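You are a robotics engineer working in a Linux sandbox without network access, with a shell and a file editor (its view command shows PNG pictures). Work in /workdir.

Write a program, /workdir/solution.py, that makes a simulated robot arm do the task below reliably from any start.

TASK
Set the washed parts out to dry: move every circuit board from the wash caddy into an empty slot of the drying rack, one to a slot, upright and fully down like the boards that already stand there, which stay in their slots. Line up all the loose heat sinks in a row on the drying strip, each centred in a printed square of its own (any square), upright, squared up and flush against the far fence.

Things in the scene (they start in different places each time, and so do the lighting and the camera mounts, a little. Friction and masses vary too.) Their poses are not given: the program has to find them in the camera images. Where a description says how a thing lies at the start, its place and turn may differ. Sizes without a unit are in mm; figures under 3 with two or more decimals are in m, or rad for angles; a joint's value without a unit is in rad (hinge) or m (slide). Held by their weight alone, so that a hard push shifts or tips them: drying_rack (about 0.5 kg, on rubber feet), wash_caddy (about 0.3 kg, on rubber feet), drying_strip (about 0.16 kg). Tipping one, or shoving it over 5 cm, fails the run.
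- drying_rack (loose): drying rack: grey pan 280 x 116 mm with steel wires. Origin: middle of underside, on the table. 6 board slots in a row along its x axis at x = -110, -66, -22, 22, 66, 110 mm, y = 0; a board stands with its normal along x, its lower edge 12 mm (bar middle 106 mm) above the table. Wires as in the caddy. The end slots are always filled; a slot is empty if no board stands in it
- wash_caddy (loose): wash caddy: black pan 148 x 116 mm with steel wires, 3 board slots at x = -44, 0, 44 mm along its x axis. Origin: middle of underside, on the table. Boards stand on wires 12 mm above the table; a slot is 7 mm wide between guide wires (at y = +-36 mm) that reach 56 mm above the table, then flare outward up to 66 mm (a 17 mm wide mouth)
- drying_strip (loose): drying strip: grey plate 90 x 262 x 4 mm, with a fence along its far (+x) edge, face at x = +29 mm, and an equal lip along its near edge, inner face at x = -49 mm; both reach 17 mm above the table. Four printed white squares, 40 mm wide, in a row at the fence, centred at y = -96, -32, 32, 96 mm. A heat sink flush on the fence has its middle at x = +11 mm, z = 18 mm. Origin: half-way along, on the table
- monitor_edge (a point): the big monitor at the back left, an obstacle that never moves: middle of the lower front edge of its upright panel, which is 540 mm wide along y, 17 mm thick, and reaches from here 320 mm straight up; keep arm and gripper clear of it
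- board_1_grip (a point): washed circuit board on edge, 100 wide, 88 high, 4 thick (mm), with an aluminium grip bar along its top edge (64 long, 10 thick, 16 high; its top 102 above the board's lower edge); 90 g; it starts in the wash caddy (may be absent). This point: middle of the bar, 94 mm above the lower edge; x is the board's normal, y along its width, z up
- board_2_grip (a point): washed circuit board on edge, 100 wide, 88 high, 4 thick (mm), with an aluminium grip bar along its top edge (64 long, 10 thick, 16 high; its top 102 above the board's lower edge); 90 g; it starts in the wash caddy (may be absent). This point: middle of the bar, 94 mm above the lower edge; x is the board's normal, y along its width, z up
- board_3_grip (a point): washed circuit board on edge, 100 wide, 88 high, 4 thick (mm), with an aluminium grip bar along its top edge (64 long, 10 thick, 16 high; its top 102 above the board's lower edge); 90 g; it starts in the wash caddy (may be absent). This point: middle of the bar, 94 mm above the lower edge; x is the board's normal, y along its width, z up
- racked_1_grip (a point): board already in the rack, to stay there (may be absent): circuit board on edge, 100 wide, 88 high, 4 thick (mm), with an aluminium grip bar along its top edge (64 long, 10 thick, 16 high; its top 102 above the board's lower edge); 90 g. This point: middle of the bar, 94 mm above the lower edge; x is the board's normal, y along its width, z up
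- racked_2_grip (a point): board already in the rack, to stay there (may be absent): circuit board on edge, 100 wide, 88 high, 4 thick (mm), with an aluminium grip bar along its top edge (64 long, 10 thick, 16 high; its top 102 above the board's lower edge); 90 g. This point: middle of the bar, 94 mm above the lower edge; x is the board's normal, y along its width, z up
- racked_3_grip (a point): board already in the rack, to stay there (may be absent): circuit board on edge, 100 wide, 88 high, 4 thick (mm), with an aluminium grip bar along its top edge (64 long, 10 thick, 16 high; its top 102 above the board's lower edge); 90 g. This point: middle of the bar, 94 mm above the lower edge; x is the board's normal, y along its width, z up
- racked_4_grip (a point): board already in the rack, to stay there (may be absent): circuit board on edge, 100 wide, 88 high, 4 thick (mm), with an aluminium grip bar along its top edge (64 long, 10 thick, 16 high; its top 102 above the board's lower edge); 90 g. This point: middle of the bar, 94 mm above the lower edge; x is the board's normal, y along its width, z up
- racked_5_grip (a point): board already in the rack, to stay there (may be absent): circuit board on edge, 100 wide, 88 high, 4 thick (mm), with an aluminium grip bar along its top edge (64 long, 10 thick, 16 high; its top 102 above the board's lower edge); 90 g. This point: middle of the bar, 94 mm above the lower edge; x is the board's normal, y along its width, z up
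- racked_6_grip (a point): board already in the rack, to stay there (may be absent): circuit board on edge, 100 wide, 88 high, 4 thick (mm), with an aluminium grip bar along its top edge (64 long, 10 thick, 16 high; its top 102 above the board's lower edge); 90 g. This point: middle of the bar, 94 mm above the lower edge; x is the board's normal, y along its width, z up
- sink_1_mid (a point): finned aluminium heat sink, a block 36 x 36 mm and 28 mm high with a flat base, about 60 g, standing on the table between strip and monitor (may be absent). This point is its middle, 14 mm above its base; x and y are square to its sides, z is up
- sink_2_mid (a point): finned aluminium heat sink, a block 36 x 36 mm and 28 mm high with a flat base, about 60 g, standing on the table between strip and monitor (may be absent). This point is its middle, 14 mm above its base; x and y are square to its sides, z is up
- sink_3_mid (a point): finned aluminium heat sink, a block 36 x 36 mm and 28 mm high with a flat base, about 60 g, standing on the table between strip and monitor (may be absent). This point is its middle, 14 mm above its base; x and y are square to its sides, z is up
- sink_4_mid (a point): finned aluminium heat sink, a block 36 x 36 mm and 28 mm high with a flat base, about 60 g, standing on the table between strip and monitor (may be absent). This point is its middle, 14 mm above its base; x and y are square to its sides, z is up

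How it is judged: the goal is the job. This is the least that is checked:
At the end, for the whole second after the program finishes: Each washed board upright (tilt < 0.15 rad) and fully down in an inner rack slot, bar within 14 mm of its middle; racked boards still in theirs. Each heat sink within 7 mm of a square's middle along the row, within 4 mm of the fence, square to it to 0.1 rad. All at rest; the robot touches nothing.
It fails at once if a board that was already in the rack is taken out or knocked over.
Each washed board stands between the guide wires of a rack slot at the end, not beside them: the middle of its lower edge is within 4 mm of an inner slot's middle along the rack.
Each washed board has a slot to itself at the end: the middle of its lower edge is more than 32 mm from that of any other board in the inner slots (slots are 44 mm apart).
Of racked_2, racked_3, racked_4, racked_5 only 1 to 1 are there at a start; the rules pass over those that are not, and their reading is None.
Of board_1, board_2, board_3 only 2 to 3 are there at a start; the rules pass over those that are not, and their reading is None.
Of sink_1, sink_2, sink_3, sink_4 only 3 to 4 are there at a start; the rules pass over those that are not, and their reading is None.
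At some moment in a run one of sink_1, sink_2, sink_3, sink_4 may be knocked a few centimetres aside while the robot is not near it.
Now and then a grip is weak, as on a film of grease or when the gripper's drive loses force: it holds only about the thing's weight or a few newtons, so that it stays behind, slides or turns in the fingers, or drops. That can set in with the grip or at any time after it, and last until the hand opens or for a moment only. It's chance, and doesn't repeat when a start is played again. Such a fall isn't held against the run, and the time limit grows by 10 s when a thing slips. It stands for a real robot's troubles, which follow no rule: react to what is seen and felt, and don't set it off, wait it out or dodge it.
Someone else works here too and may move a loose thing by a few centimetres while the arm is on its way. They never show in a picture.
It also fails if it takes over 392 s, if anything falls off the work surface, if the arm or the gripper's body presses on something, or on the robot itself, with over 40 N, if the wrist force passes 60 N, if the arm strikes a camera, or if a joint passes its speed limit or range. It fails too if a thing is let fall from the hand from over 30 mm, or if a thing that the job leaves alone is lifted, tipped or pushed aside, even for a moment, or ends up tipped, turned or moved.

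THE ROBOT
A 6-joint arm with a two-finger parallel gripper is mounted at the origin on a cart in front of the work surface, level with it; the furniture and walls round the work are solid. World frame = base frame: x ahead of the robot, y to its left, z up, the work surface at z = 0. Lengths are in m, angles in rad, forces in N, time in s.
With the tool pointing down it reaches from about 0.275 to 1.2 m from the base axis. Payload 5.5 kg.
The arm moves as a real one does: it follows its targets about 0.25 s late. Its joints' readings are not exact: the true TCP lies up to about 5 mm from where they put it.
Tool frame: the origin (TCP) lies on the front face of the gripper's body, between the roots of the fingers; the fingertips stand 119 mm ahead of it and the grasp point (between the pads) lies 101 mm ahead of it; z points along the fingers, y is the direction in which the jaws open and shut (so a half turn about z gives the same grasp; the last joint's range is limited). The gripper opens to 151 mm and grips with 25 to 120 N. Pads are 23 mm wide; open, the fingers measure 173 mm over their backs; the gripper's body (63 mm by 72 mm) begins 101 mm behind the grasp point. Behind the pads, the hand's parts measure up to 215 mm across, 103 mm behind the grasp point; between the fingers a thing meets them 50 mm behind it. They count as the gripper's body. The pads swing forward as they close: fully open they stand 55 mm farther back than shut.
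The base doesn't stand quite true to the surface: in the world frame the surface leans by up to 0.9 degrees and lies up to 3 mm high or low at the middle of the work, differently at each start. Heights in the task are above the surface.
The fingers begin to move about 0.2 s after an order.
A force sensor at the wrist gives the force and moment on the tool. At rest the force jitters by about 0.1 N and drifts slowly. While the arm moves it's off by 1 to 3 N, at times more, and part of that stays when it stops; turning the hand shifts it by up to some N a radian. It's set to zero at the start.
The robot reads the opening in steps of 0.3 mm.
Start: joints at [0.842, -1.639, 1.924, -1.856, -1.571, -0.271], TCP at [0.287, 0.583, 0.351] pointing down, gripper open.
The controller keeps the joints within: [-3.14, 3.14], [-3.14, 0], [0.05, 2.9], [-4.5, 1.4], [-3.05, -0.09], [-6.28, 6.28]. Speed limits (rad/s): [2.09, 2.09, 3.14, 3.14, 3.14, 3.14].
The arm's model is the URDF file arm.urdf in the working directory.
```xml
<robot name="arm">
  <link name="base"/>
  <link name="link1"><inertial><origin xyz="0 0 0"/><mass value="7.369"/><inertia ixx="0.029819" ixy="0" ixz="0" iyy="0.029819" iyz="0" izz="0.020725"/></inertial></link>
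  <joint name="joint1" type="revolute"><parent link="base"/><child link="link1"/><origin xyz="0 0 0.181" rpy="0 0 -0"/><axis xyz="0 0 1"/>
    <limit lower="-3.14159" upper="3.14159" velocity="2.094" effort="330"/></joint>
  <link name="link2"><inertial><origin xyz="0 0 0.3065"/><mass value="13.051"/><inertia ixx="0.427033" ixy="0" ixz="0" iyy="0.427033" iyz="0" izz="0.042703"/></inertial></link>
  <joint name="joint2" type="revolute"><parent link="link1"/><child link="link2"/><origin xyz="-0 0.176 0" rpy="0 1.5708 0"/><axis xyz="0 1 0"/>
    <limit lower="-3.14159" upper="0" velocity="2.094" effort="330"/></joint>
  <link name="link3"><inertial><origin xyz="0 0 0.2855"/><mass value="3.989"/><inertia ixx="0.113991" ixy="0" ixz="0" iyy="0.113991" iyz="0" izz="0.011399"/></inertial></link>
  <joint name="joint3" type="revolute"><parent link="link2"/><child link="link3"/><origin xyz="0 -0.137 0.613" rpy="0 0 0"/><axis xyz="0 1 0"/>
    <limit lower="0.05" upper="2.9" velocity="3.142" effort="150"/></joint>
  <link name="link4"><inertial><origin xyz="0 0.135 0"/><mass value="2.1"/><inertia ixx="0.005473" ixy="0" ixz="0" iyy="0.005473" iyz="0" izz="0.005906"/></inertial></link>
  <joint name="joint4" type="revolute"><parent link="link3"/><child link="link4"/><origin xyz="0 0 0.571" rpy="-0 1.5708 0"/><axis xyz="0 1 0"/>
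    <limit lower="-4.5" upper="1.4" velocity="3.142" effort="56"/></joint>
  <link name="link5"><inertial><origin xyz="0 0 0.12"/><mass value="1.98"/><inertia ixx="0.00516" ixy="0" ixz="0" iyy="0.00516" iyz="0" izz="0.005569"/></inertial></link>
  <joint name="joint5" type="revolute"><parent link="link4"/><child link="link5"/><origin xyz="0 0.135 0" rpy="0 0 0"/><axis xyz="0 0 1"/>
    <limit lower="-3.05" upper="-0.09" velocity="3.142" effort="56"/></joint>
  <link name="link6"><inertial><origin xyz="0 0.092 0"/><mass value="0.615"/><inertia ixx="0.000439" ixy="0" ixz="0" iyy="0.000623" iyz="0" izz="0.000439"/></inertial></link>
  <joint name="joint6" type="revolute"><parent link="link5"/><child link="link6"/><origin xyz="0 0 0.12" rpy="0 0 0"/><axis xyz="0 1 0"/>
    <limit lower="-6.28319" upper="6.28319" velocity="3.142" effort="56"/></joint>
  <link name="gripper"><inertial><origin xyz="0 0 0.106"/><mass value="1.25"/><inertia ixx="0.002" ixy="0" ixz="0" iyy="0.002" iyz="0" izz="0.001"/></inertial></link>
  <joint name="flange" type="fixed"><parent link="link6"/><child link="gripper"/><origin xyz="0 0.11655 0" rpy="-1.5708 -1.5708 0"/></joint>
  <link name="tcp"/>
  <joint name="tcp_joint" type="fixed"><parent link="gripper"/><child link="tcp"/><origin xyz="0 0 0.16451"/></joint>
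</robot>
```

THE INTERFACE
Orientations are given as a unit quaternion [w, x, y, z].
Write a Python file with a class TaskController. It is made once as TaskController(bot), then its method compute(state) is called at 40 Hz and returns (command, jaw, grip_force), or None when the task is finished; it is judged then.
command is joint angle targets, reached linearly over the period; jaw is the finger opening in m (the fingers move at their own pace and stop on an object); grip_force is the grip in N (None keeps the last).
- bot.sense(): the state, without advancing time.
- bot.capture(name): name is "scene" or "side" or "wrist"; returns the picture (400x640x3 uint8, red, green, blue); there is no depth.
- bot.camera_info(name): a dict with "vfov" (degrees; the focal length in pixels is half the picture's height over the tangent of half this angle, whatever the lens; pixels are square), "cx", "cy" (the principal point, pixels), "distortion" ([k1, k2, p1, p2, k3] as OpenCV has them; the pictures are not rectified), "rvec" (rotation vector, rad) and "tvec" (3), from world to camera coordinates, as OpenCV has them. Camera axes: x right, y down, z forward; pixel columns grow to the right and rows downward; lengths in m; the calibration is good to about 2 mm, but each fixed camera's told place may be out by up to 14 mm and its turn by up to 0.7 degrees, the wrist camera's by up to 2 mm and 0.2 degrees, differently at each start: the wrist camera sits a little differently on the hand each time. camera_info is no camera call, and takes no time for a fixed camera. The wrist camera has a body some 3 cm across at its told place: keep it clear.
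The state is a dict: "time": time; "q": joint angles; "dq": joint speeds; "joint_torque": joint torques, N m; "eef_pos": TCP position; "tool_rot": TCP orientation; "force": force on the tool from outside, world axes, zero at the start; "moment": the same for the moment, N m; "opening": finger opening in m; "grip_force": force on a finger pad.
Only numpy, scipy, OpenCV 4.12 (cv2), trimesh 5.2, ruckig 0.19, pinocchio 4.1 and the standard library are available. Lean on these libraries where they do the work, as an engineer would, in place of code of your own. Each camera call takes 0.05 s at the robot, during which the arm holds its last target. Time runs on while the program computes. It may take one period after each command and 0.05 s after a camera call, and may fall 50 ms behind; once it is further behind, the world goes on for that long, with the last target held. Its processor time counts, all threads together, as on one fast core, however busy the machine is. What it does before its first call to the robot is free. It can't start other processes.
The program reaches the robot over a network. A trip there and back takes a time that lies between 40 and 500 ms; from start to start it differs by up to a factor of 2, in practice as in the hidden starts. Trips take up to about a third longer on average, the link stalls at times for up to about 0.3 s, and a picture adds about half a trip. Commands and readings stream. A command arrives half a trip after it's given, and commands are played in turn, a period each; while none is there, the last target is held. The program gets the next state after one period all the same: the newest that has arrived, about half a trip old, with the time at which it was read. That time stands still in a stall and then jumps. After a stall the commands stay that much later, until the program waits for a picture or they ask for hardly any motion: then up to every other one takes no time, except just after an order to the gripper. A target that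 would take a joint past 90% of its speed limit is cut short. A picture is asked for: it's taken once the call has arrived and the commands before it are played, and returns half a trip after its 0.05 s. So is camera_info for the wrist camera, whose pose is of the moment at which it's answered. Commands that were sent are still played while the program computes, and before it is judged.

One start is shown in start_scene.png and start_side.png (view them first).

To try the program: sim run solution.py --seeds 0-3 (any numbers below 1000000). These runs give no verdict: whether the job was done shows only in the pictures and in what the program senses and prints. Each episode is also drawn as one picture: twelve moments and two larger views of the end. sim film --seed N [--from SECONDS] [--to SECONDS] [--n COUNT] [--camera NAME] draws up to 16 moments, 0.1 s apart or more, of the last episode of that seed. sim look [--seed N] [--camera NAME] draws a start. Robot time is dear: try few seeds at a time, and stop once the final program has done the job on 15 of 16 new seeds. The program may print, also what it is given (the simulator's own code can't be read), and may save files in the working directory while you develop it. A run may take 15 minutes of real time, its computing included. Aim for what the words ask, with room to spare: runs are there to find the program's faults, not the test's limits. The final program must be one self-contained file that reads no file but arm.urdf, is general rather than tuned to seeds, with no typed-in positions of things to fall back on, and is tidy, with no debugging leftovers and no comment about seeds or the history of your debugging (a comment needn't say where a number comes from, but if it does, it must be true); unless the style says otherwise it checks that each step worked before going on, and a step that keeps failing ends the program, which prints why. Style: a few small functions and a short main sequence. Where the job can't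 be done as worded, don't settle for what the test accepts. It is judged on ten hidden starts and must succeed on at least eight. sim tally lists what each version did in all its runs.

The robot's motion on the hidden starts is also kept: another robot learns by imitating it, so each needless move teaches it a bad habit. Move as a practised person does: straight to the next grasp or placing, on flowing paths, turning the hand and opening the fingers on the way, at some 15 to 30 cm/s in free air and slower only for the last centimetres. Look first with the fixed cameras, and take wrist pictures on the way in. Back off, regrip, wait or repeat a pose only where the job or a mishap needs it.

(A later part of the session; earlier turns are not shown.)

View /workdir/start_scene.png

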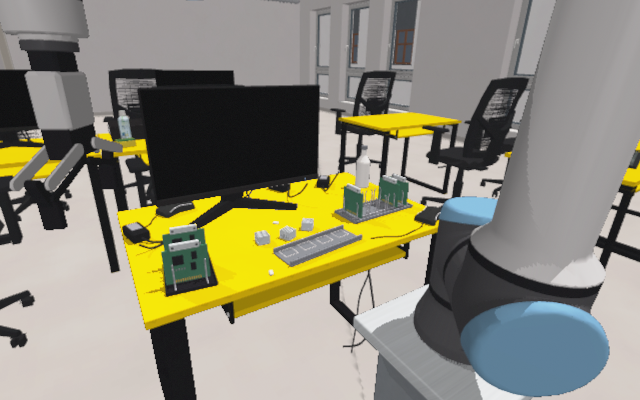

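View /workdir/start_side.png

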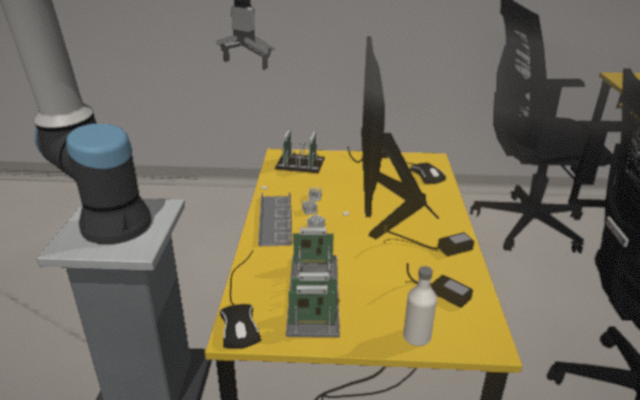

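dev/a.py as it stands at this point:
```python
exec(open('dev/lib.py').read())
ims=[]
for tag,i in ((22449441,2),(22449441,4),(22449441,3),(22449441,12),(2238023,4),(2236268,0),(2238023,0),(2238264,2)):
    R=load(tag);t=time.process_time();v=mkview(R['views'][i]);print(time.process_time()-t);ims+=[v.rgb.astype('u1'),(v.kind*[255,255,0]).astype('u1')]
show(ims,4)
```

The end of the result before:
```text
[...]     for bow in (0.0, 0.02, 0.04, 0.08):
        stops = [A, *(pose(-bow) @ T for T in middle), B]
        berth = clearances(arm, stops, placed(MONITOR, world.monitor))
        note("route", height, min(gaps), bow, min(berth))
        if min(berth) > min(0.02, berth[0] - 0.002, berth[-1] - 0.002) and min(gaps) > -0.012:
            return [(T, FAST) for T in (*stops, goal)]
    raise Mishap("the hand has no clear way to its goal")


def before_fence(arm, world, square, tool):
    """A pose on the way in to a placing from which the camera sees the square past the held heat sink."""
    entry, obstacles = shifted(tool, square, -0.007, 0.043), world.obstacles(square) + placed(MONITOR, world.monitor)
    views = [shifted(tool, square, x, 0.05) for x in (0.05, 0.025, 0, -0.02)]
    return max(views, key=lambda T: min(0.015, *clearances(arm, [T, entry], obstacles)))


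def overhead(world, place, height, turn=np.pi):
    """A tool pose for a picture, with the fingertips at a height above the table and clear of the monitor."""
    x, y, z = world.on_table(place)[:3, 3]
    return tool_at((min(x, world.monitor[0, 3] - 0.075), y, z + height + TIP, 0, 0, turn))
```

```bash
cd /workdir && sim film --seed 115 --from 38.6 --to 40.8 --n 12 --camera wrist; sim film --seed 115 --from 52 --to 56.4 --n 12 --camera wrist; sim tally | tail -4
```

```text
picture: /workdir/pics/part_9_115.png
picture: /workdir/pics/part_10_115.png
version 18, dev/devsol.py: 2 runs, on seeds 29-30; peak wrist force 48 N, highest fall 48 mm, largest shift of a thing to be left alone 4 mm
version 19, dev/devsol.py: 2 runs, on seeds 31-32; peak wrist force 8 N, highest fall 17 mm, largest shift of a thing to be left alone 0 mm
version 20, dev/devsol.py: 4 runs, on seeds 29,33-35; peak wrist force 5 N, highest fall 2 mm, largest shift of a thing to be left alone 0 mm
version 21, solution.py as it stands: 16 runs, on seeds 100-115; peak wrist force 48 N, highest fall 2 mm, largest shift of a thing to be left alone 0 mm
```

View /workdir/pics/part_9_115.png

View /workdir/pics/part_10_115.png

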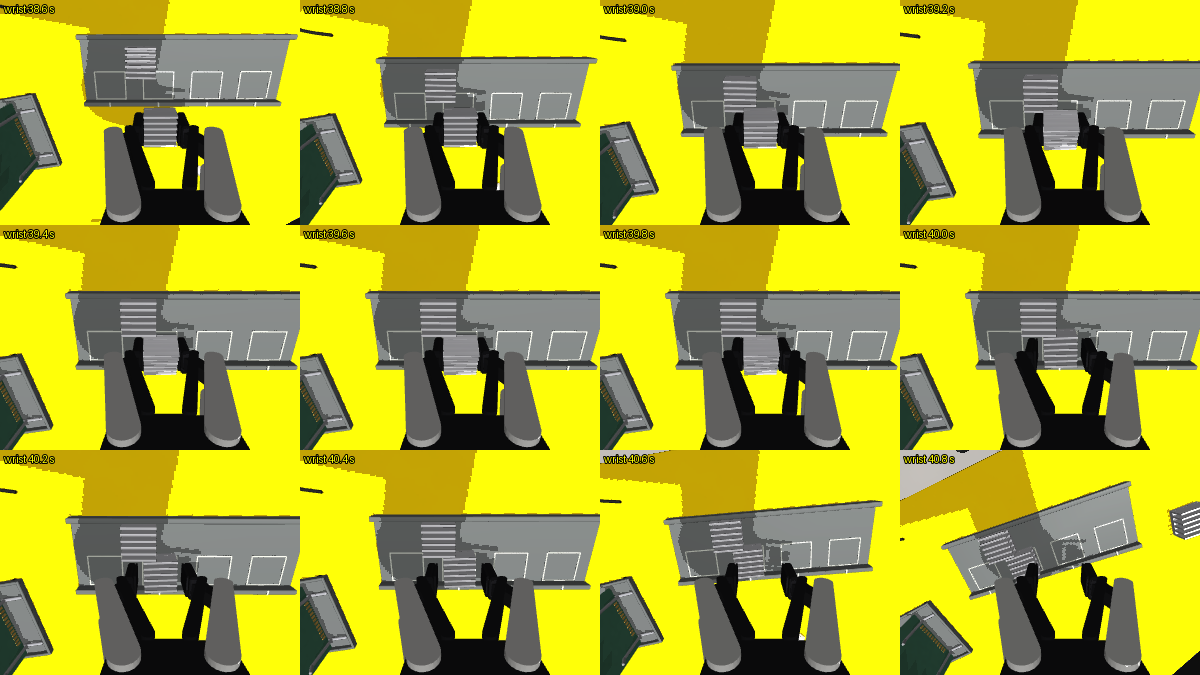

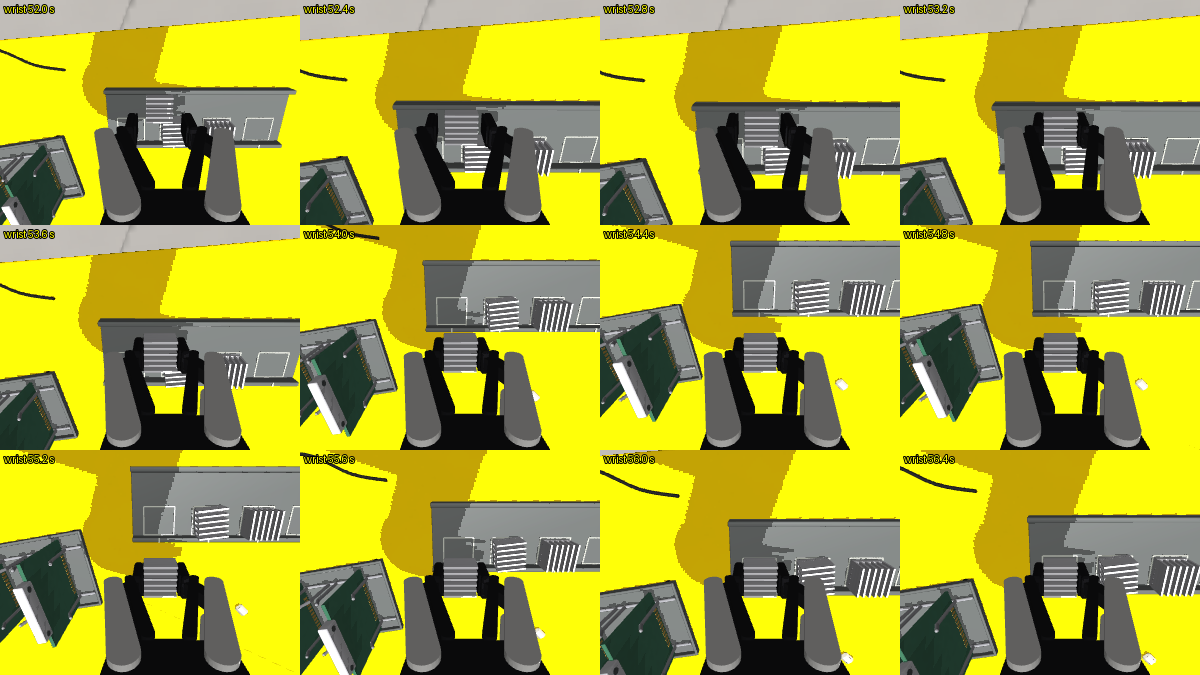

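```bash
cd /workdir && mkdir -p data/looks && for s in 112 $(seq 200 259); do f=$(sim look --seed $s --camera scene | awk '{print $2}'); cp $f data/looks/$s.png; done
cat > dev/glare.py <<'E'
exec(open('dev/lib.py').read())
import glob
R=load('27925dc59');r=R['views'][0];print(r[0],r[2])
bad=[]
for f in sorted(glob.glob('data/looks/*.png')):
    v=View(cv2.imread(f)[...,::-1].copy(),r[2],r[3])
    px=green_patches(v)
    left=int((px[:,0]<300).sum());right=int((px[:,0]>=300).sum())
    if not left or not right: bad.append(f);print(f,left,right,px.round().tolist())
print(len(bad),'of',len(glob.glob('data/looks/*.png')))
E
python dev/glare.py
```

```text
0.0917 {'vfov': 59.30034959810676, 'cx': 317.20676429175165, 'cy': 198.8241069801023, 'distortion': array([-0.0001,  0.    ,  0.    ,  0.    ,  0.    ]), 'rvec': array([ 1.0701, -1.9835,  1.3028]), 'tvec': array([0.2841, 0.26  , 0.7132])}
data/looks/112.png 0 3 [[401.0, 189.0], [380.0, 193.0], [348.0, 198.0]]
data/looks/247.png 0 3 [[396.0, 175.0], [369.0, 180.0], [349.0, 184.0]]
2 of 61
```

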